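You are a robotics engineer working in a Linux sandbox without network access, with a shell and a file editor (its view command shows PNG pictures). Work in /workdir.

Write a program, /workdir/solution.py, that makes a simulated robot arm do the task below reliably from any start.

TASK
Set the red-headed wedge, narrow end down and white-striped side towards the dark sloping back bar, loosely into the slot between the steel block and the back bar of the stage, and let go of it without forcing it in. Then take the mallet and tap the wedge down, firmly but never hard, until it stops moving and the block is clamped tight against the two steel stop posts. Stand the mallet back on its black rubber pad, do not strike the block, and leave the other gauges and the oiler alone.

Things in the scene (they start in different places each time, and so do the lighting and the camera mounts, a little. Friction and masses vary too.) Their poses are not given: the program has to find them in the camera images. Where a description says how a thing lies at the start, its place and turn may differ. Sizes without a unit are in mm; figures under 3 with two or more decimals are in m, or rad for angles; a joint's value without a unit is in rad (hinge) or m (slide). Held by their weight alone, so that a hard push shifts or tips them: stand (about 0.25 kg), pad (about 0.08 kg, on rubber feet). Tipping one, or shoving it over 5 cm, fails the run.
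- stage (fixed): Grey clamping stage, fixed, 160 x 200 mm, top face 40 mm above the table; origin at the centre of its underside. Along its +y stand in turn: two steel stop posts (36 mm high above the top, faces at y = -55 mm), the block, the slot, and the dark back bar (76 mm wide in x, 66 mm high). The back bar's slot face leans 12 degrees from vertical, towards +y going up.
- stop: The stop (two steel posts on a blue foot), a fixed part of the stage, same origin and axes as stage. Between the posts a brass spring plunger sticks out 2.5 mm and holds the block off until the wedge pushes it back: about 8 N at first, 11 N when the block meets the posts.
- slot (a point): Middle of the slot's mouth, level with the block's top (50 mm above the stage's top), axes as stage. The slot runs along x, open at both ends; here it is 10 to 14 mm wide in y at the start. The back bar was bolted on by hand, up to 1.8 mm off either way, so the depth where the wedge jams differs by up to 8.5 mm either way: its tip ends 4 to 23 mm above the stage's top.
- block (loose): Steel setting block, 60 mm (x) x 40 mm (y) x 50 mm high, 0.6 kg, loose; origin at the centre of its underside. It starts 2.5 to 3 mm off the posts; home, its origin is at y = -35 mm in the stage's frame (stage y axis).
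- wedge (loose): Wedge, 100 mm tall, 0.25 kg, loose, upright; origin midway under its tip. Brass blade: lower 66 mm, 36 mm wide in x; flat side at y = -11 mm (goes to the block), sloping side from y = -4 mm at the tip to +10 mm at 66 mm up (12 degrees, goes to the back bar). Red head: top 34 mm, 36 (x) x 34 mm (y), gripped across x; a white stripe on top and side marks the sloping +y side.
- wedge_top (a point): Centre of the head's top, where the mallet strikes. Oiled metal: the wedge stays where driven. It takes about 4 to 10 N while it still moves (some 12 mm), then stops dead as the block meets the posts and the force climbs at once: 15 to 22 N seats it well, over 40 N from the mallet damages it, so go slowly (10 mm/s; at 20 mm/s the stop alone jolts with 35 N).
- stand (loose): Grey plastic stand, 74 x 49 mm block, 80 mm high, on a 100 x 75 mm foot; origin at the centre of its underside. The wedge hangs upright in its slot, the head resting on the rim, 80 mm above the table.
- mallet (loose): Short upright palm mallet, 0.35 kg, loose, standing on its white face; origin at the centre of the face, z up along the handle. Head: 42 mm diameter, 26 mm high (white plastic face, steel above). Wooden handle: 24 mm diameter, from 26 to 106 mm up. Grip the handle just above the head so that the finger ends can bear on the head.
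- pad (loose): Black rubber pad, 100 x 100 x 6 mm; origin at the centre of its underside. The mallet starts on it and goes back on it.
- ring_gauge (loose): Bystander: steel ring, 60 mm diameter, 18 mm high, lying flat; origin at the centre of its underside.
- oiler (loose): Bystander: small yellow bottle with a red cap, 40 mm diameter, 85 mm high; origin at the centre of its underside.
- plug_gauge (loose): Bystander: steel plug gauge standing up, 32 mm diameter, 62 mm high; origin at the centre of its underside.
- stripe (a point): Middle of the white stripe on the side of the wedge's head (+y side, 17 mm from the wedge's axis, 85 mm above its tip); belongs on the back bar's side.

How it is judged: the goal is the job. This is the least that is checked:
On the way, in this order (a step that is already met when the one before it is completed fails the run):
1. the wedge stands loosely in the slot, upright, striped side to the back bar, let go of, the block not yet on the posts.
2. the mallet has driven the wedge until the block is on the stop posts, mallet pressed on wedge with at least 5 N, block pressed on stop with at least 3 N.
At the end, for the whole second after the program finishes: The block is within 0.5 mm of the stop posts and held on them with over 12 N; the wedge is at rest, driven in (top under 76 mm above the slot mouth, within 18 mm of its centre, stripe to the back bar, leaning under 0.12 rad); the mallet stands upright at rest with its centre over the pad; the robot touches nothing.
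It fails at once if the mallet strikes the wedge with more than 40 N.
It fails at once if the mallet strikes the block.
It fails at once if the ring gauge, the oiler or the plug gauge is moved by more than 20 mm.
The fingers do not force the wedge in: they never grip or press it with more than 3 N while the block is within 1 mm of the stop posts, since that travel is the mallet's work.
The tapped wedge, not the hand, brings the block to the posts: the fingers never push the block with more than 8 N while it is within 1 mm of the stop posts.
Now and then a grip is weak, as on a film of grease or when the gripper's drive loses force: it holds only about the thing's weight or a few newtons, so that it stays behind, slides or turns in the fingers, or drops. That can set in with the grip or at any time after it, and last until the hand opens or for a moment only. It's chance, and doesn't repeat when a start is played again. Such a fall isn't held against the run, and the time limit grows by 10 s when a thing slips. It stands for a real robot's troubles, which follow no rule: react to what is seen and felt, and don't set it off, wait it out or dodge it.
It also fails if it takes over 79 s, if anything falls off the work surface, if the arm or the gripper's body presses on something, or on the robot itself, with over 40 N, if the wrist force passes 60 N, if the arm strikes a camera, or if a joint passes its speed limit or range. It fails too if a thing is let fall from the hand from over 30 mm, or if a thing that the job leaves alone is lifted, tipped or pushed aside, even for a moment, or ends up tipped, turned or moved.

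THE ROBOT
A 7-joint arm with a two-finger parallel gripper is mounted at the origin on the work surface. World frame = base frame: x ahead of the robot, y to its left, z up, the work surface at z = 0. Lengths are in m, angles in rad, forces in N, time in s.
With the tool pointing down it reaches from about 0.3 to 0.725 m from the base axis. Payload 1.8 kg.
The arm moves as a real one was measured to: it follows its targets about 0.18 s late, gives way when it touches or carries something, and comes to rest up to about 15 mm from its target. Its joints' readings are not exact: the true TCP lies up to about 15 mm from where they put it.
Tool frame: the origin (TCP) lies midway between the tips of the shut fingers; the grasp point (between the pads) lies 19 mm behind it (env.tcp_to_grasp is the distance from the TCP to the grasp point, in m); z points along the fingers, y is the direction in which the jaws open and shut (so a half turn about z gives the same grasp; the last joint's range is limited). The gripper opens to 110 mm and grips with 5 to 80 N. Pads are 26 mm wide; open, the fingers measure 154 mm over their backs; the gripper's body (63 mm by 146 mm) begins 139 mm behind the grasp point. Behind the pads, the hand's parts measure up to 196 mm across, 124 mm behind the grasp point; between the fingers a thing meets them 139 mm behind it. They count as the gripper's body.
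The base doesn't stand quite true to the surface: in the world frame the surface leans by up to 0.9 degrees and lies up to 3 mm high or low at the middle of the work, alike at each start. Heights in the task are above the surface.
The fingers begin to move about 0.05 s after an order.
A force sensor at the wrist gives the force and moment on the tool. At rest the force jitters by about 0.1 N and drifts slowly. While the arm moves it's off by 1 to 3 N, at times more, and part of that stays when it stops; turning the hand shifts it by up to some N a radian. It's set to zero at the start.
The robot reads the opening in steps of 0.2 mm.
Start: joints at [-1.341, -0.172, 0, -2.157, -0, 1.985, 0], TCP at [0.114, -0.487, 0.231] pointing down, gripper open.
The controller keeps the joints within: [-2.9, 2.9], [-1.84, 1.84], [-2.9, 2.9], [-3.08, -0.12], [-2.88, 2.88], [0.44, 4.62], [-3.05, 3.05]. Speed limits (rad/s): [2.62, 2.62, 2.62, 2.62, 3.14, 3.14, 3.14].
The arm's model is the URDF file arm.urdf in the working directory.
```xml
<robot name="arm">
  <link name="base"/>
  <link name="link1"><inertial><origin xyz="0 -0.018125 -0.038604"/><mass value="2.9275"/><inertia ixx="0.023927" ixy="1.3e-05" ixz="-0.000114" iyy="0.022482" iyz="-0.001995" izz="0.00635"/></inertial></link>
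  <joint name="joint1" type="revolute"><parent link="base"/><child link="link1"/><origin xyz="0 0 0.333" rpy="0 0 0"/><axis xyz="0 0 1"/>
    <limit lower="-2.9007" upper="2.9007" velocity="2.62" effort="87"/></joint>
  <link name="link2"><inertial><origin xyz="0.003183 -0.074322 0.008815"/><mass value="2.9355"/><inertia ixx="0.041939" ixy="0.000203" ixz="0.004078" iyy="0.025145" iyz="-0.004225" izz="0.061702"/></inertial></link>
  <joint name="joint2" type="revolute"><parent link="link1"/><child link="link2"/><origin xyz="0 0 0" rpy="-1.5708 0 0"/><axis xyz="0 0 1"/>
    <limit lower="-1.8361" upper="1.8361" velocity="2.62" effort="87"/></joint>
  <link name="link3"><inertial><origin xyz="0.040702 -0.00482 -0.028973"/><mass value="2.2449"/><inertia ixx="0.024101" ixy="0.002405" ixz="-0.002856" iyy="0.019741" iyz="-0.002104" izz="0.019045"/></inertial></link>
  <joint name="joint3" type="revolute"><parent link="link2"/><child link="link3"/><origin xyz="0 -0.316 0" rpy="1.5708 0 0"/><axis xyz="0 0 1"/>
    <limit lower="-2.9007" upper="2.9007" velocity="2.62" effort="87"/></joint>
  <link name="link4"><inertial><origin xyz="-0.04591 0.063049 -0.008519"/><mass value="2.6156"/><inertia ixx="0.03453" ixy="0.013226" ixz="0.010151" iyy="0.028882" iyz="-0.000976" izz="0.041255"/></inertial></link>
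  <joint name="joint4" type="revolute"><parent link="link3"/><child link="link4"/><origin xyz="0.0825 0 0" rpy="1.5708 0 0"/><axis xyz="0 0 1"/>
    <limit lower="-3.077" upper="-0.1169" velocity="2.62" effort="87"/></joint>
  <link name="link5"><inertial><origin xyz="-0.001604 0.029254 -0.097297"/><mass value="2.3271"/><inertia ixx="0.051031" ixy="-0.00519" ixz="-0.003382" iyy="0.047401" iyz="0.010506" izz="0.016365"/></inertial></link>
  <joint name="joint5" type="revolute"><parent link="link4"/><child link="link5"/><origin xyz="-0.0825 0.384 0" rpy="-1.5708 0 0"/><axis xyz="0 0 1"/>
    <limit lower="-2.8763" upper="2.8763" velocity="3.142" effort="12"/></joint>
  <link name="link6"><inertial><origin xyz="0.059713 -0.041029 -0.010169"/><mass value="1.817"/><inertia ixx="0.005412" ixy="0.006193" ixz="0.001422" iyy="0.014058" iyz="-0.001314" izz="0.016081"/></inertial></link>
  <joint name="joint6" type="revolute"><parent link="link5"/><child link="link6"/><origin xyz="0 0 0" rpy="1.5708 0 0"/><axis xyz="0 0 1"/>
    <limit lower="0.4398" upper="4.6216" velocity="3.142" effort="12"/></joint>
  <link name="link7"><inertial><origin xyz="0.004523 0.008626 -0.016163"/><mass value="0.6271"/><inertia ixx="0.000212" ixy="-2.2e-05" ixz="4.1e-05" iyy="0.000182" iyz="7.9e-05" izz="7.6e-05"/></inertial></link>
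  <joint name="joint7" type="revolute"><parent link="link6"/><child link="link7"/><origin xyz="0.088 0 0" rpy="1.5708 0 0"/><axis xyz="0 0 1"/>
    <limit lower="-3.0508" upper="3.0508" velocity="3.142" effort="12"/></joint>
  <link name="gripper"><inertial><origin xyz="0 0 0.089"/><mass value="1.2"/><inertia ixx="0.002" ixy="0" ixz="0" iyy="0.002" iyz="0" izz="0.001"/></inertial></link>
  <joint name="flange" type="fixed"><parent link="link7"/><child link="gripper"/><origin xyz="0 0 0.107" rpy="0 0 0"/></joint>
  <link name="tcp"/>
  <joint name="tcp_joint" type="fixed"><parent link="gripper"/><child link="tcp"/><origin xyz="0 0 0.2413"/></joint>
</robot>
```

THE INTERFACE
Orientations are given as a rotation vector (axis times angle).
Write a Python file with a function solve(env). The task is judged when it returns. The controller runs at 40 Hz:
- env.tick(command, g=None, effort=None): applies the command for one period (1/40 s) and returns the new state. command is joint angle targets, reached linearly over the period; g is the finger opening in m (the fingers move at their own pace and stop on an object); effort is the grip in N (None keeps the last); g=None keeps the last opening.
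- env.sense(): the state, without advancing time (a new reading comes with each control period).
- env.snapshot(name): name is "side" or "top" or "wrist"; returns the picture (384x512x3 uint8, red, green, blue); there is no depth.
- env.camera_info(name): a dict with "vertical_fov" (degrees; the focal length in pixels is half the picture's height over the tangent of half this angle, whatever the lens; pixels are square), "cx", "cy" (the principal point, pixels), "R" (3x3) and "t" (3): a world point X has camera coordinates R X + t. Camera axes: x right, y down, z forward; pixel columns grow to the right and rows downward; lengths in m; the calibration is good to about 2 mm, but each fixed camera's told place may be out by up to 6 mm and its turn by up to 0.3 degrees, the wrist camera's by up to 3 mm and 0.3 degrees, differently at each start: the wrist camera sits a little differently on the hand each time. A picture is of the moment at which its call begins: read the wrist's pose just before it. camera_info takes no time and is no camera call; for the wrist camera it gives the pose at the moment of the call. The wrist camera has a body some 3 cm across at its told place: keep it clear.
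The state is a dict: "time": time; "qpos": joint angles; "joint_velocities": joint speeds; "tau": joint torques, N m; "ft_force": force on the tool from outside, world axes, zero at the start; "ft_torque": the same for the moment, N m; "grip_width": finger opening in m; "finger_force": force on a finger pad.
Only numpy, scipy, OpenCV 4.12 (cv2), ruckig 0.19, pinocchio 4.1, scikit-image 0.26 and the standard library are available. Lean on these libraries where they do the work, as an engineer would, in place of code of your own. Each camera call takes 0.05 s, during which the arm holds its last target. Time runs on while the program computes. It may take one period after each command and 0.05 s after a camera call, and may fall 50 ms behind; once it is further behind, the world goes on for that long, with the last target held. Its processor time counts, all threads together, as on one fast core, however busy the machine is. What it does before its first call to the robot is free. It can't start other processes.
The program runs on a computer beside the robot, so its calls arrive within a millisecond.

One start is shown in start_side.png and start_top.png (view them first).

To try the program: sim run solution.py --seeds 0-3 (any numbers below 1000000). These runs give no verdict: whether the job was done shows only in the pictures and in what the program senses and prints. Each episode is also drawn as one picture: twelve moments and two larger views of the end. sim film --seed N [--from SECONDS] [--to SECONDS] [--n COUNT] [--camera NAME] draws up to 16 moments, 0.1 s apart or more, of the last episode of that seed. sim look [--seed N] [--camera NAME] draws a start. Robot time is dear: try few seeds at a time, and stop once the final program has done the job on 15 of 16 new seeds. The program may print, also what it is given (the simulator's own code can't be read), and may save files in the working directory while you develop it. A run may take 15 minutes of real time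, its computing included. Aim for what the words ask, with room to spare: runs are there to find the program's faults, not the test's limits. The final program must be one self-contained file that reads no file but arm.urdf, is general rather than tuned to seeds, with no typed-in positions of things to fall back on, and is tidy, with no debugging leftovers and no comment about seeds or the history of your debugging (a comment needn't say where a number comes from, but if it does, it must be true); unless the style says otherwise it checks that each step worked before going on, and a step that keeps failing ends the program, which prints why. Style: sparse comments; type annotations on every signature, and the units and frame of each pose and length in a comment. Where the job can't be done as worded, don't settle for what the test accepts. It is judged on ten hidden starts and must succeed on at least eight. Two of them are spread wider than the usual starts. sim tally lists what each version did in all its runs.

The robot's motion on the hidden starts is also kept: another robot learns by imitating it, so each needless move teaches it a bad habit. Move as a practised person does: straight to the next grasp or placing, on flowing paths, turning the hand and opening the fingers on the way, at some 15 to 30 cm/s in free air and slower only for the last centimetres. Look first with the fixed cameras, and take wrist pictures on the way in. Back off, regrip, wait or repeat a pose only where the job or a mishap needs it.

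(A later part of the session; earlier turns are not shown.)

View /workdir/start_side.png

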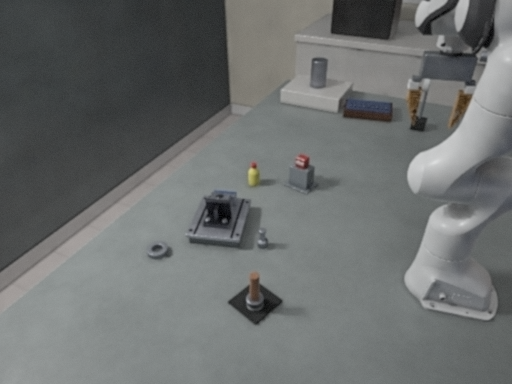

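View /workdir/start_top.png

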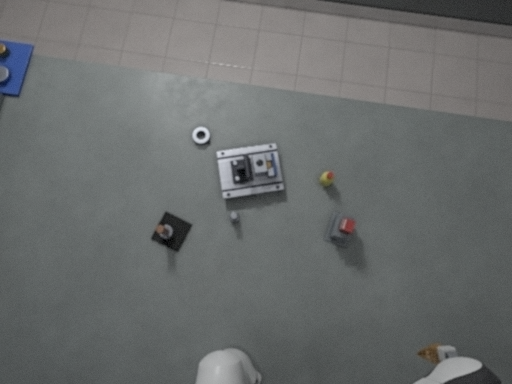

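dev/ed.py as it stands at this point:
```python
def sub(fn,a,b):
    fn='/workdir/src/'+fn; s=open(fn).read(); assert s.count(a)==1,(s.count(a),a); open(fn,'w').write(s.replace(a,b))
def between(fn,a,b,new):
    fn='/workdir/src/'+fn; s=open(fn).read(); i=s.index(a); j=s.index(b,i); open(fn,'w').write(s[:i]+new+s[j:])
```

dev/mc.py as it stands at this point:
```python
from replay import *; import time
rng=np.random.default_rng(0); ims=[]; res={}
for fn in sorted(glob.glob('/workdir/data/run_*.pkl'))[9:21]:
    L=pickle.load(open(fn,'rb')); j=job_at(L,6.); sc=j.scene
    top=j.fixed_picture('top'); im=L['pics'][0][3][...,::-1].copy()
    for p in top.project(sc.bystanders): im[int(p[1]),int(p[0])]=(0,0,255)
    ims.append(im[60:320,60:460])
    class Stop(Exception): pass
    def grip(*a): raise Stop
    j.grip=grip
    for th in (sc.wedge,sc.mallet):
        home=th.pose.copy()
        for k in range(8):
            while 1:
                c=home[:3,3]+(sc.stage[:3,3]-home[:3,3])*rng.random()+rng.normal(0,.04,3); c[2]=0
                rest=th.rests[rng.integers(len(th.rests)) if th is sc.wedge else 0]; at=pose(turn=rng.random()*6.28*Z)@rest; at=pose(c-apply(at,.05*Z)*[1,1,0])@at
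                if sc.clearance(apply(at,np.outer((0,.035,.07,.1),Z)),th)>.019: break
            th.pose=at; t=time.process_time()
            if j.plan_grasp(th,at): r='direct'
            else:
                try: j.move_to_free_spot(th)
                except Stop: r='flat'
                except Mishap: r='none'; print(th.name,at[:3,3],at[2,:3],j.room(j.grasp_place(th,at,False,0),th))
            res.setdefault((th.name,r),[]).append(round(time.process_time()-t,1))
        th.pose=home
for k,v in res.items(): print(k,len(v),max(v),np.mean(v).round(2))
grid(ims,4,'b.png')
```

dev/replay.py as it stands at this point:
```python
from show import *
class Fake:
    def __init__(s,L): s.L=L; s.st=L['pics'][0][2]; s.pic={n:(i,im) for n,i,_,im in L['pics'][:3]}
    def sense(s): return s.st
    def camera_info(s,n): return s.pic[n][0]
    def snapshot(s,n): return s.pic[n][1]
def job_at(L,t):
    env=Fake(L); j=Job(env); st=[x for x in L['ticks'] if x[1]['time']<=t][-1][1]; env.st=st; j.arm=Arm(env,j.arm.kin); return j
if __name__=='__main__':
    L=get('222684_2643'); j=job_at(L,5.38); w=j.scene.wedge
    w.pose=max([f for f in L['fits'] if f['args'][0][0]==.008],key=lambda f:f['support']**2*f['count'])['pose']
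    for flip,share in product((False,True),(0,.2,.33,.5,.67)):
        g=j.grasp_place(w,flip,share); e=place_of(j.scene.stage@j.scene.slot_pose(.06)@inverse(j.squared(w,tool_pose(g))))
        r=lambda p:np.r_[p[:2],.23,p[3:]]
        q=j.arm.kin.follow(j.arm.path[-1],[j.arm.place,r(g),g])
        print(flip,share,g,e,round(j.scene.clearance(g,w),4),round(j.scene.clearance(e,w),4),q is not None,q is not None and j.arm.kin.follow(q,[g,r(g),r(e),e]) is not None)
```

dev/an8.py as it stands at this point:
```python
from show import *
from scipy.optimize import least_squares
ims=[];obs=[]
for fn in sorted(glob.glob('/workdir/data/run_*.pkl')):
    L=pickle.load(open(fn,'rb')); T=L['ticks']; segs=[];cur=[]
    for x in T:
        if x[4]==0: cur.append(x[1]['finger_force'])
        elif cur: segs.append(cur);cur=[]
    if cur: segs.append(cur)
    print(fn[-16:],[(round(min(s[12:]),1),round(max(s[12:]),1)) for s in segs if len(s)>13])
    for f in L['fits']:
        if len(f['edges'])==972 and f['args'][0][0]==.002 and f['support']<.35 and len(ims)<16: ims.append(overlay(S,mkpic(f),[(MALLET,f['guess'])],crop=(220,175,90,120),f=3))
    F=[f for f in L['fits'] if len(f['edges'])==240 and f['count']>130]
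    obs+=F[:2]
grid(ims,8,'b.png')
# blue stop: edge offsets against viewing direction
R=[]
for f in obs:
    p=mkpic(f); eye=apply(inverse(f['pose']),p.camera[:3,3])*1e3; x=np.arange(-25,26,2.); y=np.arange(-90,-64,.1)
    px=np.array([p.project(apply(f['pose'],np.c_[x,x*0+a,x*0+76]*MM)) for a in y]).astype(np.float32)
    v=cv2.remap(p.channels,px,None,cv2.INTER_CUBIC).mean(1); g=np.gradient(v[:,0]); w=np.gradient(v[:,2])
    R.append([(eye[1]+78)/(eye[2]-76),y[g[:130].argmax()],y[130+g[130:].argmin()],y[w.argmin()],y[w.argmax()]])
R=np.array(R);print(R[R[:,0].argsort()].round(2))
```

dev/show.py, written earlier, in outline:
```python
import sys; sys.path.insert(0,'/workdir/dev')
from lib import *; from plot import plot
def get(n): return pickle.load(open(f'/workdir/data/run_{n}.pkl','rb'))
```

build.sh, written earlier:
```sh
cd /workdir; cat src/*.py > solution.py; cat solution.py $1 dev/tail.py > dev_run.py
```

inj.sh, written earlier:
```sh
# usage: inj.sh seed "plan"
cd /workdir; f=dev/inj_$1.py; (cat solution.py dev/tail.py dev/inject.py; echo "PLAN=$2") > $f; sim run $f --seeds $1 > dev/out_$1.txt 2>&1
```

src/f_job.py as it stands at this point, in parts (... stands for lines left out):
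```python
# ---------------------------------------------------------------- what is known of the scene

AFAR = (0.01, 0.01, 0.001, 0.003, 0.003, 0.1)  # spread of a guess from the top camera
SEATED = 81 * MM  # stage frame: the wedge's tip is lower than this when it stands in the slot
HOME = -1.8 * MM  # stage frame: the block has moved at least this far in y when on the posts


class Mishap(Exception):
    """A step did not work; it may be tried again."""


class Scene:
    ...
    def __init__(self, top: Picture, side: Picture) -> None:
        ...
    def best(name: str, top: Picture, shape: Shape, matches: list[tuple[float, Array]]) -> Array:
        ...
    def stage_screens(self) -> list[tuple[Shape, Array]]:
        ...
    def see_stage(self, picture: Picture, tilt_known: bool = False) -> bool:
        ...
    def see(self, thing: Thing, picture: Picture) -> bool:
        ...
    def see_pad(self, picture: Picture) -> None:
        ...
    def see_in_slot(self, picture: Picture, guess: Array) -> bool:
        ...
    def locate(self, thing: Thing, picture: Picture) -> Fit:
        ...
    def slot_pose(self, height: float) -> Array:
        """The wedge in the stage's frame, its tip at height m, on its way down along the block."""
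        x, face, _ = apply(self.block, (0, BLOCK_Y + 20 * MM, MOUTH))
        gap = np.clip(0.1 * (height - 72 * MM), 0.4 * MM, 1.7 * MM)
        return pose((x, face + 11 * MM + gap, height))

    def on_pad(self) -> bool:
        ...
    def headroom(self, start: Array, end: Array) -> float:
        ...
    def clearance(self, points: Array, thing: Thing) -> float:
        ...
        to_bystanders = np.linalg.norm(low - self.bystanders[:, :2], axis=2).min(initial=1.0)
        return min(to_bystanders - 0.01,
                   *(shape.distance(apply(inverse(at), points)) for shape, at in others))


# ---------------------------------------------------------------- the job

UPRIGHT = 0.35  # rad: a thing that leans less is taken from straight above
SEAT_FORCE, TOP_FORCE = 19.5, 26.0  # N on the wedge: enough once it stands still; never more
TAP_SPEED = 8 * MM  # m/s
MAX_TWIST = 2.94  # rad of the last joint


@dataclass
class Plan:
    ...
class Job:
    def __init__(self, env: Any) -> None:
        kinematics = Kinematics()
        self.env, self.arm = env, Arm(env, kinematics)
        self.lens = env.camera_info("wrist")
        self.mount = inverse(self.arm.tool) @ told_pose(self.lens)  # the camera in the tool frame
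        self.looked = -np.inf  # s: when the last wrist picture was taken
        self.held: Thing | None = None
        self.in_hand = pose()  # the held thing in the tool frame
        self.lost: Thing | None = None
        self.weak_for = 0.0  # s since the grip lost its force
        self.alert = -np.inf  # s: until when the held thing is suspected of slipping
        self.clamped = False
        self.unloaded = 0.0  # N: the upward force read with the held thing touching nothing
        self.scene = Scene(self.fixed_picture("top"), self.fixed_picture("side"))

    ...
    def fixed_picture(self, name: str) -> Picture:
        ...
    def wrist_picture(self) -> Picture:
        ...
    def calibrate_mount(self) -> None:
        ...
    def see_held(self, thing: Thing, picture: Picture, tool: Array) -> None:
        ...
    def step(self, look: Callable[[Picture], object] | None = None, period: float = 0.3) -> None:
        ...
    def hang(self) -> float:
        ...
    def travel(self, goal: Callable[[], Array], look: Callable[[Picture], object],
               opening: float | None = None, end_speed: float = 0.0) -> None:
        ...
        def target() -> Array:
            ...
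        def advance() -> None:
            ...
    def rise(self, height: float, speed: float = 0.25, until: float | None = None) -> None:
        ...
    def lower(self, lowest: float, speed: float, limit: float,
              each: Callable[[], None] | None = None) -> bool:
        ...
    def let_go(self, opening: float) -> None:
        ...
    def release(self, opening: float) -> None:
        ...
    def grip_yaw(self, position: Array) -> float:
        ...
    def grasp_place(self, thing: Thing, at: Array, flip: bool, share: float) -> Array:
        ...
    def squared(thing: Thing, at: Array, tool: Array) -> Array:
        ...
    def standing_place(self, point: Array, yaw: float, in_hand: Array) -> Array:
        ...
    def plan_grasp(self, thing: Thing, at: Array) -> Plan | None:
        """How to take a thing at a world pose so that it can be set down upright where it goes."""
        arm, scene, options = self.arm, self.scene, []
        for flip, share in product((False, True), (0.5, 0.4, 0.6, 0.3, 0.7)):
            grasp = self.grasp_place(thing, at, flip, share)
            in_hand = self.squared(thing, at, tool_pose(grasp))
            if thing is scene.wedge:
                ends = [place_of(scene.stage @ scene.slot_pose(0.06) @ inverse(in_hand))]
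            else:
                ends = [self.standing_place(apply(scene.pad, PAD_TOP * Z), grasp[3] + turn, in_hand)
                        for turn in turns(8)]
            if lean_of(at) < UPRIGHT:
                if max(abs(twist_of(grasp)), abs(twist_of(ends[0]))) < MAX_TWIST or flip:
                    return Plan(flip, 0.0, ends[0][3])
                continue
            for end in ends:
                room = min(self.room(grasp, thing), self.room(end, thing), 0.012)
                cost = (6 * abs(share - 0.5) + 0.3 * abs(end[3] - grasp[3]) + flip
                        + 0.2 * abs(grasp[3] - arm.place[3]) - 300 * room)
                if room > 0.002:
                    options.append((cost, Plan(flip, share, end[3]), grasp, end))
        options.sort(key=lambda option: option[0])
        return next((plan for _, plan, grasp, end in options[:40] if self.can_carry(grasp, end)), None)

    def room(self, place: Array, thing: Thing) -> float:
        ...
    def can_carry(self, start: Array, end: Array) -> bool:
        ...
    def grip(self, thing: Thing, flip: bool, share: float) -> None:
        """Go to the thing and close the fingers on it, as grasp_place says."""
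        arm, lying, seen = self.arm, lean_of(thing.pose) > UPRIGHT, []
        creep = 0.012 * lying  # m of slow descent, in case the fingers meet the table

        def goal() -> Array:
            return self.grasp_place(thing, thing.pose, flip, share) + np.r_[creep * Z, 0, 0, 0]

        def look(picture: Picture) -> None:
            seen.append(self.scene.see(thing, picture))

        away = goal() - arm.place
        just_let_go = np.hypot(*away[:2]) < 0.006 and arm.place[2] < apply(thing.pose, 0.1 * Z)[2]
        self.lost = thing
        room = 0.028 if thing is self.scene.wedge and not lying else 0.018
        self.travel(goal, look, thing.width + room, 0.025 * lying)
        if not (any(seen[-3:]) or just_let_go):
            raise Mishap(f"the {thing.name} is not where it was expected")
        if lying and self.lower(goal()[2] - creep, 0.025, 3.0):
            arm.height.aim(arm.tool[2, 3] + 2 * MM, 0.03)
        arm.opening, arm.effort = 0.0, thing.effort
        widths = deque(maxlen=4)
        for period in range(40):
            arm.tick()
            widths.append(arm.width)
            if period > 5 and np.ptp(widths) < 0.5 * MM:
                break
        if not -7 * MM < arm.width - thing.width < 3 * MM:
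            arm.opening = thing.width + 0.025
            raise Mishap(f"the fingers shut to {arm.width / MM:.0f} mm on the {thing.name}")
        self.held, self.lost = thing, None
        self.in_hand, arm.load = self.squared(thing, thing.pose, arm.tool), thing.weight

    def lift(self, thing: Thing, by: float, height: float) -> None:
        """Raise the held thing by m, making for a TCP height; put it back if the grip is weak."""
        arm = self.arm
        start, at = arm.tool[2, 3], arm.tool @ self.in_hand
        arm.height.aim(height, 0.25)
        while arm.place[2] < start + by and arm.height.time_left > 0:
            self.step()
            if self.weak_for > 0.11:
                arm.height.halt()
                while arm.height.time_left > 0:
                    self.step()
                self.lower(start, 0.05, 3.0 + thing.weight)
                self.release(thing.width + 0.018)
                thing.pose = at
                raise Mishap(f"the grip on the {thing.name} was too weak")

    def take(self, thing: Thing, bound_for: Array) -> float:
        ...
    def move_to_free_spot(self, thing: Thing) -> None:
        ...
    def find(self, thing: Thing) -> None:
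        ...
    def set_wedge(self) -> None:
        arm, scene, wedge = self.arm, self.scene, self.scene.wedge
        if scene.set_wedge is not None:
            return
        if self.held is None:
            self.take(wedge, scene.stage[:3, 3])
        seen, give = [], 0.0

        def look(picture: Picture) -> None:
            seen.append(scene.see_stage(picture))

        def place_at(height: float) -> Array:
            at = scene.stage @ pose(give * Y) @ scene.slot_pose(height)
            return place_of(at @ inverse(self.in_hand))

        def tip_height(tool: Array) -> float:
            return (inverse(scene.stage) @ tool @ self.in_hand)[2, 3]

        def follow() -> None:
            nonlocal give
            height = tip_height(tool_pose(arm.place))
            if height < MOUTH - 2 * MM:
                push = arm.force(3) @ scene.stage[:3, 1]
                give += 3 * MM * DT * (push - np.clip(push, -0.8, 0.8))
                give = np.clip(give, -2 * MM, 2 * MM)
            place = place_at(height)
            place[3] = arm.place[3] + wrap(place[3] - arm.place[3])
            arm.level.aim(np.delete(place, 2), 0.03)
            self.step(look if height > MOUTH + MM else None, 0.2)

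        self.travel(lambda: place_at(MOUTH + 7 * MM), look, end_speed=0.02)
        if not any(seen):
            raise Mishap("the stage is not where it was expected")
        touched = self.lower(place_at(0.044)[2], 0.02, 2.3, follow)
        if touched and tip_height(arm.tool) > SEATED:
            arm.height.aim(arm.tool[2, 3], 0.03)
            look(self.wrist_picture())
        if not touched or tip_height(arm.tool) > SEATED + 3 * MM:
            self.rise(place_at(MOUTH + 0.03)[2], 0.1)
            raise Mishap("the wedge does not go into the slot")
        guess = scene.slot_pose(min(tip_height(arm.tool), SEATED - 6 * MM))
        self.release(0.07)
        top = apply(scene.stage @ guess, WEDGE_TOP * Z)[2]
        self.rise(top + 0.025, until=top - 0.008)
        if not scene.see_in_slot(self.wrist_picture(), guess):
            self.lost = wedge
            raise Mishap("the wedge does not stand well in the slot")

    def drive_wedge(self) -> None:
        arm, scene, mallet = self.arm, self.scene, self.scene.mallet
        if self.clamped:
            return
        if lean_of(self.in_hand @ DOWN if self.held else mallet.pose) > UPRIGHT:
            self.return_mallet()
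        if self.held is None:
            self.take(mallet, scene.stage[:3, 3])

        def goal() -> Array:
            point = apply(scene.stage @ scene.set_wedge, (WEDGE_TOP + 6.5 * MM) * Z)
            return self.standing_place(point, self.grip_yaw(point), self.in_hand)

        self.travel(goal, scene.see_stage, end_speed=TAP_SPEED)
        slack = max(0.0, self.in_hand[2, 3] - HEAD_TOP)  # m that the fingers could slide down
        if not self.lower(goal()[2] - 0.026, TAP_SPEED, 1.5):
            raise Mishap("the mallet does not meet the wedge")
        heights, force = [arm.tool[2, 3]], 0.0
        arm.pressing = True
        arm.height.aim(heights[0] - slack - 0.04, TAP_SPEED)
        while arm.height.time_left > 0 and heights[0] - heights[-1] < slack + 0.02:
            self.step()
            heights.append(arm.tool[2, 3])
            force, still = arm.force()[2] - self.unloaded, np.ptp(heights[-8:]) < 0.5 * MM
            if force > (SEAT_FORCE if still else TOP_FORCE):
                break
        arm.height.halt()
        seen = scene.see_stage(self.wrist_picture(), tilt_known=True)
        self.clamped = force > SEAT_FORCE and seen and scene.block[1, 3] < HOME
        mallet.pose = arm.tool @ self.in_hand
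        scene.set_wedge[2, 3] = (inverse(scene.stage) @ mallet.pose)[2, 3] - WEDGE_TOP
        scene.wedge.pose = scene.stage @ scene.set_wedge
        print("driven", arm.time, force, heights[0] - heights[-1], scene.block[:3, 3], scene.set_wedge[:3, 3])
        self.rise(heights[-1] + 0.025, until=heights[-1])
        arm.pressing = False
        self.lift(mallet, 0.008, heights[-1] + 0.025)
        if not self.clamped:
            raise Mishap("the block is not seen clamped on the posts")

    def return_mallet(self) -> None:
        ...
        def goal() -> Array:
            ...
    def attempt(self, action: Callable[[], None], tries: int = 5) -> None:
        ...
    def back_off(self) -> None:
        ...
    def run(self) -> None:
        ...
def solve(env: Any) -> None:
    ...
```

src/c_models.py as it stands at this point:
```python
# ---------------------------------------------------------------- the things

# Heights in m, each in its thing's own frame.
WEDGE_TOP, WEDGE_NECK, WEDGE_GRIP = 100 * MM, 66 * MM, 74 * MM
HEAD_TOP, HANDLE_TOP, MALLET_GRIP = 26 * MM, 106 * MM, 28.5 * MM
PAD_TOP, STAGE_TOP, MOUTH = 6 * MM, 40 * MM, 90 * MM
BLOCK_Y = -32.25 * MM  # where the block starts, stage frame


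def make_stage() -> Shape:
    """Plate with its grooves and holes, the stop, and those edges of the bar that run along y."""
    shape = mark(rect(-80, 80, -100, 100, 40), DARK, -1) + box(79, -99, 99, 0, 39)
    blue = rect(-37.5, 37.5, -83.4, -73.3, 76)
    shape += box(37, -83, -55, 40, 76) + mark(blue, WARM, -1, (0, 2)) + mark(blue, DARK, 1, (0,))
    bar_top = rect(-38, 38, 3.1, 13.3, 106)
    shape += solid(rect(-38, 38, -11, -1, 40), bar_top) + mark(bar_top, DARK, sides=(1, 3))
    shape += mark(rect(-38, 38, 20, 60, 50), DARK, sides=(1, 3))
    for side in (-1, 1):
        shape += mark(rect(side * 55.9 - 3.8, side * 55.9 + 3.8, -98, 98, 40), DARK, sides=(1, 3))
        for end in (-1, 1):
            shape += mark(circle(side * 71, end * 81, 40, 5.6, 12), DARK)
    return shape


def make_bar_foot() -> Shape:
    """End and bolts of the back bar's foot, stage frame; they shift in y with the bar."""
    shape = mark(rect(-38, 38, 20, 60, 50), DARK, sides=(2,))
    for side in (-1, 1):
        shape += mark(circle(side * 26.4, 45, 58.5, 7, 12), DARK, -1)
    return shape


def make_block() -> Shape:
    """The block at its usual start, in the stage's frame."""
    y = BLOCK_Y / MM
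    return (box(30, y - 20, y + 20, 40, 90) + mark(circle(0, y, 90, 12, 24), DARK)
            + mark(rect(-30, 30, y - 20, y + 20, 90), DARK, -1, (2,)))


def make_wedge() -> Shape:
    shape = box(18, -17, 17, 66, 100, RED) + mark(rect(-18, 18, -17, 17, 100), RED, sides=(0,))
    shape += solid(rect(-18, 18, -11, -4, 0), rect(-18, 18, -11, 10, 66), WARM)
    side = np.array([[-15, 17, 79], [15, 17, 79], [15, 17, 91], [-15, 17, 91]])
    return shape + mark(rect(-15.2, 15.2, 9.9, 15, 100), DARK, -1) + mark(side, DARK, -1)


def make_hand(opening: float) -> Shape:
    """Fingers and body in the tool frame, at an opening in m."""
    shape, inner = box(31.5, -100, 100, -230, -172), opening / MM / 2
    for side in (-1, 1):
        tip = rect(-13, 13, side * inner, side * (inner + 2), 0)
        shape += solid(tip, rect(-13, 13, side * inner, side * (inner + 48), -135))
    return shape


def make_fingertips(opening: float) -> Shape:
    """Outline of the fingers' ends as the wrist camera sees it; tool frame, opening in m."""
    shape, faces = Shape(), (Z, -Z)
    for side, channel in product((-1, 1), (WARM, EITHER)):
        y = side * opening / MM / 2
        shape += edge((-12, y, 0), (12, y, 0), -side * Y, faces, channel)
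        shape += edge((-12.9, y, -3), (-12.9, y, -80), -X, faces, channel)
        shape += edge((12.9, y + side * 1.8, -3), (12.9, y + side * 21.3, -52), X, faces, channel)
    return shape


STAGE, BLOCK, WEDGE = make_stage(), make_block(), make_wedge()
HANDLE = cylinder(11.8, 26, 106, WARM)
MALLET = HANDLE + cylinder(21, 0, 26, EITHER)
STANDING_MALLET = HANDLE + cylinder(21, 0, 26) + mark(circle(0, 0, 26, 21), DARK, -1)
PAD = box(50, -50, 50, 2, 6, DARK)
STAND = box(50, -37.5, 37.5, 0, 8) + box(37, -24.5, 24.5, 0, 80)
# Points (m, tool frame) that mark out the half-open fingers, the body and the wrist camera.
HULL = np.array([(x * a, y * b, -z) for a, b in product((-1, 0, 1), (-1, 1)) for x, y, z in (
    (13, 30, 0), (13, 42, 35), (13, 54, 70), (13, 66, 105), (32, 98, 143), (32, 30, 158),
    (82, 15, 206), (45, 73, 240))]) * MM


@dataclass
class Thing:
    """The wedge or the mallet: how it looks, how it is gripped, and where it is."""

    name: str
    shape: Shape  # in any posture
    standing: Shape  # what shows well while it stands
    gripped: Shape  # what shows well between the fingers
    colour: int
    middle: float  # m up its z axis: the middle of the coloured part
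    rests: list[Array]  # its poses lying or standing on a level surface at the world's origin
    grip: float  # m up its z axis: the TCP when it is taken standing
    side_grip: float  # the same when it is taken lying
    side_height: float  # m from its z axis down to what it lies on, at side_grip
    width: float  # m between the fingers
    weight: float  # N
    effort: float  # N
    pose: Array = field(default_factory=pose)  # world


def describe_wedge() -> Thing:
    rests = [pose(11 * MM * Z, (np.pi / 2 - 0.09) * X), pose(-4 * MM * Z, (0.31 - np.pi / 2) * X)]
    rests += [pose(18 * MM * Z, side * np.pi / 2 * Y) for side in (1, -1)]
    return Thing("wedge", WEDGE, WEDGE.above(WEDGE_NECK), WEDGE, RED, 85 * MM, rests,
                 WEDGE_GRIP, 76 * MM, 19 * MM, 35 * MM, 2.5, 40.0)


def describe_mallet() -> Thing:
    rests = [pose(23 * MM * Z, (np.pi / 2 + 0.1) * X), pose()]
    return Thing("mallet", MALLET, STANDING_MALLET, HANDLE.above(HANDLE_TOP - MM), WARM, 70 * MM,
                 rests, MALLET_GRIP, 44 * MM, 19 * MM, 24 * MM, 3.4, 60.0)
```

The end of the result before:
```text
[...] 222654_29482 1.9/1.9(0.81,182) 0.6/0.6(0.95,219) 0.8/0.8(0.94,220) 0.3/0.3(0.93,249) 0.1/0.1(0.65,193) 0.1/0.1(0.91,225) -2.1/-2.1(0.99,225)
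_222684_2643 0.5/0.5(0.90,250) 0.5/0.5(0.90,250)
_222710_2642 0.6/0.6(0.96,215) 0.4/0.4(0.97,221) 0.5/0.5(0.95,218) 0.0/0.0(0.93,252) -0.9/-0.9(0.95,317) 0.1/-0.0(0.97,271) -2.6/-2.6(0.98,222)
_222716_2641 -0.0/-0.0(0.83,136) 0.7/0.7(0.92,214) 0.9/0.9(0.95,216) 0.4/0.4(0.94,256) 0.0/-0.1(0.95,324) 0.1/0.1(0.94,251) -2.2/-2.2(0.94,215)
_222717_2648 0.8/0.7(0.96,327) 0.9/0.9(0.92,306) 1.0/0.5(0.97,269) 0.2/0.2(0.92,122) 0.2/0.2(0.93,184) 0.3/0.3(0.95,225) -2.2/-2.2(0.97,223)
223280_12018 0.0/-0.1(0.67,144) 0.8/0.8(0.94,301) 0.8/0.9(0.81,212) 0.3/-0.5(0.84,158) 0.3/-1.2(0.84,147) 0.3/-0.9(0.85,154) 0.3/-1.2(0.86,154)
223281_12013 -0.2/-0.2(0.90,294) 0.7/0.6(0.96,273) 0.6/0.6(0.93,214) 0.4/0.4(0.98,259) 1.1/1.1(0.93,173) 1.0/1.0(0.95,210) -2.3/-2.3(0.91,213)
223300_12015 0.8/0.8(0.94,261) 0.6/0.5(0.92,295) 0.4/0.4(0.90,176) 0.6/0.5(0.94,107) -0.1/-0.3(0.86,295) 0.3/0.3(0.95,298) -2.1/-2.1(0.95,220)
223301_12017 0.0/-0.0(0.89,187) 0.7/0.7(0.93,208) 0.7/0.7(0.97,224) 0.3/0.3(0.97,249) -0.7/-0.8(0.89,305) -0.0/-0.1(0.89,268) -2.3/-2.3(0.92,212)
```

```bash
cd /workdir/dev && python - <<'E'
from ed import *
f='f_job.py'
sub(f,'''HOME = -1.8 * MM  # stage frame: the block has moved at least this far in y when on the posts
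''','''HOME = -1.6 * MM  # stage frame: a block seen shifted beyond this in y counts as on the posts
UPRIGHT = 0.35  # rad: a thing that leans less counts as standing
''')
sub(f,'''UPRIGHT = 0.35  # rad: a thing that leans less is taken from straight above
''','')
sub(f,'np.clip(0.1 * (height - 72 * MM), 0.4 * MM, 1.7 * MM)','np.clip(0.11 * (height - 71 * MM), 0.4 * MM, 2.0 * MM)')
# camera on the high side
sub(f,'''                cost = (6 * abs(share - 0.5) + 0.3 * abs(end[3] - grasp[3]) + flip
''','''                cost = (6 * abs(share - 0.5) + 0.3 * abs(end[3] - grasp[3]) + 3 * (not flip)
''')
sub(f,'''        """How to take a thing at a world pose so that it can be set down upright where it goes."""
''','''        """How to take a thing at a world pose so that it can be set down upright where it goes.

        A lying thing is best taken flipped: the camera then looks down on it from the high side.
        """
''')
sub(f,'''        return next((plan for _, plan, grasp, end in options[:40] if self.can_carry(grasp, end)), None)
''','''        return next((plan for _, plan, *ends in options[:60] if self.can_carry(*ends)), None)
''')
# mallet centring
sub(f,'''        self.held, self.lost = thing, None
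        self.in_hand, arm.load = self.squared(thing, thing.pose, arm.tool), thing.weight
''','''        self.in_hand = self.squared(thing, thing.pose, arm.tool)
        if thing is self.scene.mallet:
            self.centre_handle(thing)
        self.held, self.lost, arm.load = thing, None, thing.weight

    def centre_handle(self, mallet: Thing) -> None:
        """See how far off centre the handle is gripped, which would later look like a slide."""
        picture = self.wrist_picture()
        tool = picture.camera @ inverse(self.mount)
        fit = picture.fit(mallet.gripped, tool @ self.in_hand, [0.002] * 2 + [1e-4] * 4)
        if fit.good(0.5, 6):
            self.in_hand = inverse(tool) @ fit.pose
''')
sub(f,'room = 0.028 if thing is self.scene.wedge and not lying else 0.018','room = 0.028 if thing is self.scene.wedge and not lying else 0.02')
sub('c_models.py','19 * MM, 24 * MM, 3.4','19 * MM, 22 * MM, 3.4')
sub(f,'widths = deque(maxlen=4)','widths: deque[float] = deque(maxlen=4)')
# gentle set-back
sub(f,'''    def lift(self, thing: Thing, by: float, height: float) -> None:
        """Raise the held thing by m, making for a TCP height; put it back if the grip is weak."""
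''','''    def lift(self, thing: Thing, by: float, height: float, back: float = 0.04) -> None:
        """Raise the held thing by m, making for a TCP height (m, world).

        If the grip proves weak, the thing is put down again at back m/s.
        """
''')
sub(f,'self.lower(start, 0.05, 3.0 + thing.weight)','self.lower(start - 3 * MM, back, 1.5 + thing.weight)')
sub(f,'self.lift(mallet, 0.008, heights[-1] + 0.025)','self.lift(mallet, 0.008, heights[-1] + 0.025, TAP_SPEED)')
sub(f,'''        print("driven", arm.time, force, heights[0] - heights[-1], scene.block[:3, 3], scene.set_wedge[:3, 3])
''','')
# insertion retry
sub(f,'''        self.clamped = False
''','''        self.shy = 0.0  # m, stage's y: extra room from the block, after the wedge has landed on it
        self.clamped = False
''')
sub(f,'''        seen, give = [], 0.0

        def look(picture: Picture) -> None:
            seen.append(scene.see_stage(picture))
''','''        seen, pushes, give = [], [], self.shy

        def look(picture: Picture) -> None:
            seen.append(scene.see_stage(picture))
''')
sub(f,'''            if height < MOUTH - 2 * MM:
                push = arm.force(3) @ scene.stage[:3, 1]
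                give += 3 * MM * DT * (push - np.clip(push, -0.8, 0.8))
                give = np.clip(give, -2 * MM, 2 * MM)
''','''            push = arm.force(3) @ scene.stage[:3, 1]
            if height > MOUTH - 2 * MM or not pushes:
                pushes.append(push)
            else:
                push -= np.median(pushes)
                give += 3 * MM * DT * (push - np.clip(push, -0.8, 0.8))
                give = np.clip(give, -2 * MM, 2 * MM + self.shy)
''')
sub(f,'''            self.rise(place_at(MOUTH + 0.03)[2], 0.1)
''','''            self.rise(place_at(MOUTH + 0.03)[2], 0.1)
            self.shy = (self.shy + 2 * MM) % (5 * MM)
''')
E
cat >> tail.py <<'E'
_drive = Job.drive_wedge
def _d(self):
    try: _drive(self)
    finally: print('driven %.2f' % _L['t'], self.clamped, 'block', self.scene.block[:2, 3] * 1e3, 'tip', None if self.scene.set_wedge is None else self.scene.set_wedge[:3, 3] * 1e3, 'peak', round(max(t[1]['ft_force'][2] for t in _L['ticks'][-80:]) - self.unloaded, 1))
Job.drive_wedge = _d
E
cd .. && sh dev/build.sh && cd dev && python mc.py 2>&1 | tail -20
```

```text
wedge [0.6286 0.1557 0.018 ] [1. 0. 0.] 0.004947414199426875
wedge [0.5907 0.1087 0.018 ] [1. 0. 0.] 0.06700147375786926
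wedge [0.5486 0.0306 0.018 ] [1. 0. 0.] 0.012246137883415116
wedge [ 0.3236 -0.1673  0.018 ] [-1.  0.  0.] 0.0546227567209625
wedge [ 0.5418 -0.1733  0.018 ] [1. 0. 0.] -0.0045058974997447
wedge [ 0.5338 -0.1259  0.018 ] [1. 0. 0.] 0.0013899313225841786
wedge [ 0.5765 -0.2077  0.018 ] [1. 0. 0.] 0.0013256670078412372
wedge [0.6879 0.0646 0.018 ] [1. 0. 0.] 0.0421771903903881
wedge [0.5895 0.1387 0.018 ] [1. 0. 0.] 0.024156510039047133
wedge [0.5326 0.1263 0.018 ] [1. 0. 0.] 0.025444207690461594
wedge [0.5957 0.083  0.018 ] [1. 0. 0.] -0.005803403037574061
wedge [ 0.5991 -0.2441  0.018 ] [1. 0. 0.] 0.029379003013494907
wedge [ 0.533  -0.2113  0.018 ] [1. 0. 0.] 0.021275114486550582
wedge [0.6062 0.2259 0.018 ] [1. 0. 0.] 0.0023613690404256996
('wedge', 'flat') 46 1.0 0.26
('wedge', 'direct') 31 0.0 0.0
('mallet', 'flat') 46 0.6 0.27
('mallet', 'direct') 49 0.3 0.09
('wedge', 'none') 19 2.5 1.91
('mallet', 'none') 1 0.1 0.1
```

```bash
cd /workdir/dev && cat > an8.py <<'E'
from replay import *
L=get('223281_12013'); j=job_at(L,.5); info=L['pics'][0][1]
for s in range(72):
    im=cv2.imread(f'/workdir/looks/top_{s}.png')[...,::-1]
    if im.shape[0]!=384: im=cv2.resize(im,(512,384),interpolation=cv2.INTER_AREA)
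    p=Picture(np.ascontiguousarray(im),info,told_pose(info))
    try: j.scene=sc=Scene(p,p)
    except Mishap as m: print(s,m); continue
    pl=j.plan_grasp(sc.wedge,sc.wedge.pose); g=j.grasp_place(sc.wedge,sc.wedge.pose,pl.flip,0)
    pts=[j.arm.place[:2],sc.wedge.pose[:2,3],sc.stage[:2,3],sc.mallet.pose[:2,3]]
    rmin=[round(np.hypot(*np.linspace(a,b,21).T).min(),2) for a,b in zip(pts,pts[1:])]
    print(s,'FLIP' if pl.flip else '',round(twist_of(g),2),round(wrap(np.arctan2(sc.stage[1,3],sc.stage[0,3])-pl.yaw),2),rmin,[round(np.hypot(*p),2) for p in pts[1:]],round(yaw_of(sc.stage),2))
E
python an8.py
```

```text
0  2.03 1.71 [np.float64(0.36), np.float64(0.64), np.float64(0.51)] [np.float64(0.64), np.float64(0.72), np.float64(0.51)] -0.21
1  0.88 1.09 [np.float64(0.5), np.float64(0.65), np.float64(0.56)] [np.float64(0.68), np.float64(0.67), np.float64(0.56)] 0.46
2  1.86 1.66 [np.float64(0.29), np.float64(0.51), np.float64(0.54)] [np.float64(0.52), np.float64(0.56), np.float64(0.61)] -0.08
3  0.54 1.24 [np.float64(0.5), np.float64(0.62), np.float64(0.52)] [np.float64(0.65), np.float64(0.62), np.float64(0.56)] 0.14
4  1.31 2.05 [np.float64(0.42), np.float64(0.44), np.float64(0.56)] [np.float64(0.44), np.float64(0.56), np.float64(0.62)] -0.29
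5  1.66 1.61 [np.float64(0.29), np.float64(0.51), np.float64(0.62)] [np.float64(0.51), np.float64(0.62), np.float64(0.69)] 0.06
6  1.56 1.44 [np.float64(0.35), np.float64(0.55), np.float64(0.61)] [np.float64(0.55), np.float64(0.71), np.float64(0.61)] 0.0
7  0.86 1.85 [np.float64(0.45), np.float64(0.45), np.float64(0.51)] [np.float64(0.47), np.float64(0.51), np.float64(0.69)] -0.2
8  0.92 1.33 [np.float64(0.49), np.float64(0.55), np.float64(0.54)] [np.float64(0.58), np.float64(0.58), np.float64(0.56)] 0.27
9  1.71 1.19 [np.float64(0.32), np.float64(0.55), np.float64(0.55)] [np.float64(0.55), np.float64(0.69), np.float64(0.55)] 0.34
10  0.72 1.77 [np.float64(0.48), np.float64(0.57), np.float64(0.53)] [np.float64(0.57), np.float64(0.63), np.float64(0.53)] -0.18
11  0.8 1.79 [np.float64(0.5), np.float64(0.62), np.float64(0.53)] [np.float64(0.65), np.float64(0.63), np.float64(0.56)] -0.29
12  2.13 1.9 [np.float64(0.29), np.float64(0.59), np.float64(0.51)] [np.float64(0.6), np.float64(0.62), np.float64(0.51)] -0.13
13  2.05 1.8 [np.float64(0.3), np.float64(0.59), np.float64(0.53)] [np.float64(0.59), np.float64(0.66), np.float64(0.53)] -0.05
14  1.19 1.33 [np.float64(0.48), np.float64(0.62), np.float64(0.6)] [np.float64(0.62), np.float64(0.69), np.float64(0.6)] 0.33
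15  0.54 1.66 [np.float64(0.5), np.float64(0.6), np.float64(0.54)] [np.float64(0.64), np.float64(0.61), np.float64(0.58)] -0.23
16  1.59 1.62 [np.float64(0.36), np.float64(0.64), np.float64(0.6)] [np.float64(0.64), np.float64(0.7), np.float64(0.6)] -0.11
17  1.17 1.44 [np.float64(0.48), np.float64(0.51), np.float64(0.53)] [np.float64(0.52), np.float64(0.56), np.float64(0.59)] -0.01
18  1.39 1.72 [np.float64(0.5), np.float64(0.67), np.float64(0.62)] [np.float64(0.71), np.float64(0.68), np.float64(0.62)] -0.21
19  0.75 1.91 [np.float64(0.46), np.float64(0.44), np.float64(0.46)] [np.float64(0.48), np.float64(0.48), np.float64(0.49)] -0.21
20  1.6 1.44 [np.float64(0.37), np.float64(0.67), np.float64(0.62)] [np.float64(0.67), np.float64(0.73), np.float64(0.62)] 0.12
21  1.55 1.6 [np.float64(0.31), np.float64(0.51), np.float64(0.55)] [np.float64(0.51), np.float64(0.69), np.float64(0.55)] -0.0
22  0.92 1.43 [np.float64(0.49), np.float64(0.67), np.float64(0.53)] [np.float64(0.68), np.float64(0.72), np.float64(0.53)] 0.14
23  2.01 1.77 [np.float64(0.34), np.float64(0.62), np.float64(0.58)] [np.float64(0.62), np.float64(0.7), np.float64(0.58)] -0.19
24  2.2 1.64 [np.float64(0.24), np.float64(0.48), np.float64(0.52)] [np.float64(0.5), np.float64(0.52), np.float64(0.63)] 0.08
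25  0.94 1.44 [np.float64(0.5), np.float64(0.69), np.float64(0.55)] [np.float64(0.69), np.float64(0.71), np.float64(0.55)] 0.04
26  1.34 1.39 [np.float64(0.49), np.float64(0.65), np.float64(0.62)] [np.float64(0.66), np.float64(0.68), np.float64(0.63)] 0.23
27  2.19 1.75 [np.float64(0.33), np.float64(0.69), np.float64(0.61)] [np.float64(0.7), np.float64(0.72), np.float64(0.62)] -0.04
28  2.23 1.99 [np.float64(0.3), np.float64(0.61), np.float64(0.49)] [np.float64(0.61), np.float64(0.7), np.float64(0.49)] -0.23
29  1.29 1.66 [np.float64(0.49), np.float64(0.59), np.float64(0.45)] [np.float64(0.63), np.float64(0.59), np.float64(0.45)] -0.03
30  1.64 1.35 [np.float64(0.35), np.float64(0.63), np.float64(0.59)] [np.float64(0.63), np.float64(0.7), np.float64(0.59)] 0.16
31  1.29 1.55 [np.float64(0.44), np.float64(0.46), np.float64(0.41)] [np.float64(0.47), np.float64(0.5), np.float64(0.41)] 0.19
32  1.11 1.79 [np.float64(0.46), np.float64(0.56), np.float64(0.54)] [np.float64(0.56), np.float64(0.62), np.float64(0.54)] 0.0
33  0.88 1.76 [np.float64(0.48), np.float64(0.59), np.float64(0.46)] [np.float64(0.59), np.float64(0.67), np.float64(0.46)] -0.09
34  0.34 1.25 [np.float64(0.5), np.float64(0.51), np.float64(0.51)] [np.float64(0.62), np.float64(0.51), np.float64(0.63)] 0.19
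35  1.33 1.19 [np.float64(0.48), np.float64(0.49), np.float64(0.42)] [np.float64(0.54), np.float64(0.5), np.float64(0.43)] 0.43
36  2.34 1.69 [np.float64(0.27), np.float64(0.54), np.float64(0.54)] [np.float64(0.55), np.float64(0.58), np.float64(0.55)] 0.02
37  2.36 1.44 [np.float64(0.25), np.float64(0.51), np.float64(0.53)] [np.float64(0.51), np.float64(0.57), np.float64(0.55)] 0.28
38  0.86 1.21 [np.float64(0.5), np.float64(0.7), np.float64(0.44)] [np.float64(0.73), np.float64(0.7), np.float64(0.44)] 0.18
39  0.74 1.47 [np.float64(0.5), np.float64(0.51), np.float64(0.52)] [np.float64(0.56), np.float64(0.52), np.float64(0.59)] -0.02
40  2.05 1.65 [np.float64(0.29), np.float64(0.43), np.float64(0.57)] [np.float64(0.43), np.float64(0.57), np.float64(0.68)] -0.22
41  1.7 1.46 [np.float64(0.31), np.float64(0.64), np.float64(0.63)] [np.float64(0.64), np.float64(0.66), np.float64(0.67)] 0.33
42  1.3 1.48 [np.float64(0.46), np.float64(0.52), np.float64(0.58)] [np.float64(0.52), np.float64(0.58), np.float64(0.64)] 0.21
43  1.37 1.14 [np.float64(0.5), np.float64(0.68), np.float64(0.5)] [np.float64(0.68), np.float64(0.72), np.float64(0.5)] 0.33
44  2.34 1.14 [np.float64(0.33), np.float64(0.64), np.float64(0.54)] [np.float64(0.65), np.float64(0.68), np.float64(0.54)] 0.46
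45  1.19 1.42 [np.float64(0.48), np.float64(0.61), np.float64(0.57)] [np.float64(0.62), np.float64(0.67), np.float64(0.57)] 0.27
46  1.67 1.25 [np.float64(0.31), np.float64(0.49), np.float64(0.62)] [np.float64(0.49), np.float64(0.66), np.float64(0.64)] 0.2
47  2.28 1.92 [np.float64(0.23), np.float64(0.47), np.float64(0.52)] [np.float64(0.48), np.float64(0.52), np.float64(0.65)] -0.15
48  0.96 1.31 [np.float64(0.49), np.float64(0.49), np.float64(0.47)] [np.float64(0.53), np.float64(0.5), np.float64(0.49)] 0.21
49  2.04 1.48 [np.float64(0.3), np.float64(0.53), np.float64(0.57)] [np.float64(0.53), np.float64(0.61), np.float64(0.6)] 0.11
50  0.35 1.22 [np.float64(0.49), np.float64(0.54), np.float64(0.58)] [np.float64(0.56), np.float64(0.59), np.float64(0.62)] 0.44
51  1.47 1.49 [np.float64(0.31), np.float64(0.45), np.float64(0.46)] [np.float64(0.45), np.float64(0.63), np.float64(0.46)] -0.11
52  1.44 2.05 [np.float64(0.45), np.float64(0.53), np.float64(0.51)] [np.float64(0.53), np.float64(0.64), np.float64(0.51)] -0.24
53  1.73 1.25 [np.float64(0.34), np.float64(0.68), np.float64(0.65)] [np.float64(0.69), np.float64(0.69), np.float64(0.65)] 0.43
54  0.81 1.27 [np.float64(0.5), np.float64(0.53), np.float64(0.52)] [np.float64(0.58), np.float64(0.54), np.float64(0.56)] 0.16
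55  1.65 1.86 [np.float64(0.32), np.float64(0.67), np.float64(0.47)] [np.float64(0.67), np.float64(0.72), np.float64(0.47)] -0.1
56  0.64 1.29 [np.float64(0.49), np.float64(0.65), np.float64(0.53)] [np.float64(0.66), np.float64(0.67), np.float64(0.53)] 0.29
57  1.94 1.5 [np.float64(0.26), np.float64(0.41), np.float64(0.54)] [np.float64(0.41), np.float64(0.54), np.float64(0.67)] -0.04
58  1.2 2.0 [np.float64(0.48), np.float64(0.6), np.float64(0.61)] [np.float64(0.6), np.float64(0.65), np.float64(0.62)] -0.27
59  2.32 1.66 [np.float64(0.28), np.float64(0.54), np.float64(0.58)] [np.float64(0.54), np.float64(0.63), np.float64(0.65)] 0.11
60  1.93 1.16 [np.float64(0.35), np.float64(0.68), np.float64(0.59)] [np.float64(0.68), np.float64(0.74), np.float64(0.59)] 0.43
61  1.19 1.44 [np.float64(0.49), np.float64(0.66), np.float64(0.49)] [np.float64(0.67), np.float64(0.71), np.float64(0.49)] 0.25
62  2.06 1.65 [np.float64(0.26), np.float64(0.45), np.float64(0.51)] [np.float64(0.46), np.float64(0.51), np.float64(0.67)] -0.03
63  2.22 1.55 [np.float64(0.26), np.float64(0.44), np.float64(0.48)] [np.float64(0.44), np.float64(0.51), np.float64(0.57)] 0.12
64  2.08 1.66 [np.float64(0.27), np.float64(0.51), np.float64(0.57)] [np.float64(0.51), np.float64(0.57), np.float64(0.67)] -0.04
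65  0.66 1.73 [np.float64(0.48), np.float64(0.49), np.float64(0.45)] [np.float64(0.54), np.float64(0.5), np.float64(0.45)] -0.11
66  0.95 1.28 [np.float64(0.5), np.float64(0.66), np.float64(0.49)] [np.float64(0.67), np.float64(0.69), np.float64(0.49)] 0.19
67  0.9 1.72 [np.float64(0.44), np.float64(0.47), np.float64(0.46)] [np.float64(0.48), np.float64(0.51), np.float64(0.46)] -0.05
68  2.53 1.47 [np.float64(0.28), np.float64(0.46), np.float64(0.51)] [np.float64(0.46), np.float64(0.51), np.float64(0.53)] 0.09
69  1.78 1.46 [np.float64(0.28), np.float64(0.55), np.float64(0.56)] [np.float64(0.57), np.float64(0.57), np.float64(0.59)] 0.26
70  1.08 1.2 [np.float64(0.49), np.float64(0.62), np.float64(0.64)] [np.float64(0.63), np.float64(0.66), np.float64(0.65)] 0.42
71  2.14 1.4 [np.float64(0.33), np.float64(0.64), np.float64(0.68)] [np.float64(0.64), np.float64(0.69), np.float64(0.71)] 0.2
```

```bash
cd /workdir && (cat dev_run.py; echo "MAX_TWIST=2.3") > dev/flip.py && (sim run dev/flip.py --seeds 68 > dev/out_68.txt 2>&1 & sim run dev_run.py --seeds 47 > dev/out_47.txt 2>&1 & sim run dev_run.py --seeds 60 > dev/out_60.txt 2>&1 & sh dev/inj.sh 15 "[(1,1.0,14,'open')]" & wait); cat dev/out_68.txt dev/out_47.txt dev/out_60.txt dev/out_15.txt
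cd dev; python - <<'E'
from show import *
k=Kinematics()
for z in (0.05,0.16,0.2,0.24):
  q=np.array([0,0.5,0,-1.6,0,2.1,1.5])
  for r in np.arange(.6,.86,.005):
    g=tool_pose(np.array([r,0,z,-1.5,0,0]))
    for _ in range(6): q=k.towards(q,g,.2)
    if np.abs(k.error(q,g)).max()>.001: print(z,round(r,3),q.round(2)); break
E
```

```text
seed 68: ran (24.68 s, 0.33 s of it while the program computed)
  peaks (forces smoothed over 0.04 s; joint_speed as a share of its limit): {'wrist_N': 17.66, 'joint_speed': 0.33}
  printed:
    lower 8.93 True went 33.2 base -2.4 in hand [ 2.1511 -0.1295 73.9442] [-0.028  -0.0001 -0.9996]
    in slot 9.36 True 0.72 [ 0.     -0.85   64.9453] [ 0.5243 -2.3117 60.7042] [0.0049 0.0012 0.0033] block [0. 0.]
    lower 16.86 True went 2.1 base -3.4 in hand [-1.7654 -0.1394 29.404 ] [-0.0025 -0.     -1.    ]
    driven 19.81 True block [ 1.3828 -1.9451] tip [ 0.5243 -2.3117 53.0312] peak 21.0
    lower 22.31 True went 4.4 base -3.4 in hand [-1.7654 -0.1394 29.404 ] [-0.0025 -0.     -1.    ]
    Done: the block is clamped and the mallet is back on its pad.
    weak []
    log 223709_28118
seed 68 drawn, picture: /workdir/pics/film_36_68.png
1 run
seed 47: ran (24.64 s, 0.34 s of it while the program computed)
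  peaks (forces smoothed over 0.04 s; joint_speed as a share of its limit): {'wrist_N': 17.93, 'joint_speed': 0.29}
  printed:
    lower 9.22 True went 29.3 base -2.5 in hand [-0.1562  0.2023 72.6876] [ 0.0074  0.0003 -1.    ]
    in slot 9.64 True 0.63 [-0.2165 -0.8045 71.0928] [-0.3437 -0.3934 69.3836] [-0.0022  0.003   0.0004] block [0.0554 0.1446]
    lower 16.09 True went 4.5 base -3.4 in hand [-1.9488 -0.1223 29.6782] [-0.0018 -0.     -1.    ]
    driven 19.12 True block [ 0.0284 -2.4377] tip [-0.3437 -0.3934 59.073 ] peak 21.5
    lower 22.27 True went 4.6 base -3.5 in hand [-1.9488 -0.1223 29.6782] [-0.0018 -0.     -1.    ]
    Done: the block is clamped and the mallet is back on its pad.
    weak []
    log 223716_28123
seed 47 drawn, picture: /workdir/pics/film_35_47.png
1 run
seed 60: ran (27.09 s, 0.34 s of it while the program computed)
  peaks (forces smoothed over 0.04 s; joint_speed as a share of its limit): {'wrist_N': 17.53, 'joint_speed': 0.36}
  printed:
    lower 9.39 True went 28.3 base -2.4 in hand [-1.6395  0.3815 73.9593] [ 0.0028  0.0011 -1.    ]
    in slot 9.82 True 0.86 [-1.3664 -0.3214 66.942 ] [-0.4215 -0.6549 67.2798] [ 0.0019 -0.0072  0.0008] block [-1.4025  0.1998]
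    lower 17.97 True went 15.1 base -3.4 in hand [-3.1462 -0.0081 31.4271] [ 0.0041 -0.     -1.    ]
    driven 21.12 True block [-0.9512 -2.4899] tip [-0.4215 -0.6549 52.7184] peak 20.9
    lower 24.72 True went 5.8 base -3.4 in hand [-3.1462 -0.0081 31.4271] [ 0.0041 -0.     -1.    ]
    Done: the block is clamped and the mallet is back on its pad.
    weak []
    log 223719_28120
seed 60 drawn, picture: /workdir/pics/film_37_60.png
1 run
seed 15: ran (30.31 s, 0.33 s of it while the program computed)
  peaks (forces smoothed over 0.04 s; joint_speed as a share of its limit): {'wrist_N': 17.72, 'joint_speed': 0.34}
  printed:
    INJECT 3.6833
    4.2 s: the wedge slipped out of the fingers; trying again
    lower 10.58 True went 18.9 base -1.9 in hand [-0.5098  0.2974 73.0251] [ 0.0001 -0.0017 -1.    ]
    in slot 10.98 True 0.79 [-0.6709 -0.0774 75.    ] [-1.3607 -0.4167 73.8003] [ 0.001   0.0108 -0.0011] block [-0.8493 -0.0157]
    driven 14.18 False block [-0.8493 -0.0157] tip [-1.3607 -0.4167 73.8003] peak 3.6
    14.2 s: the fingers shut to 35 mm on the mallet; trying again
    lower 21.31 True went 11.0 base -3.1 in hand [-0.0053  0.2002 31.6358] [-0.0047  0.     -1.    ]
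    driven 24.31 True block [-0.6917 -2.7152] tip [-1.3607 -0.4167 58.9355] peak 20.7
    lower 27.93 True went 5.1 base -3.0 in hand [-0.0053  0.2002 31.6358] [-0.0047  0.     -1.    ]
    Done: the block is clamped and the mallet is back on its pad.
    weak [(3.76, 0)]
    log 223724_28117
seed 15 drawn, picture: /workdir/pics/film_38_15.png
1 run
0.05 0.805 [ 0.    1.18  0.   -0.61 -0.    1.72  1.5 ]
0.16 0.785 [ 0.    1.01  0.   -0.61 -0.    1.58  1.5 ]
0.2 0.775 [ 0.    0.97  0.   -0.61 -0.    1.51  1.5 ]
0.24 0.76 [ 0.    0.9   0.   -0.61 -0.    1.46  1.5 ]
```

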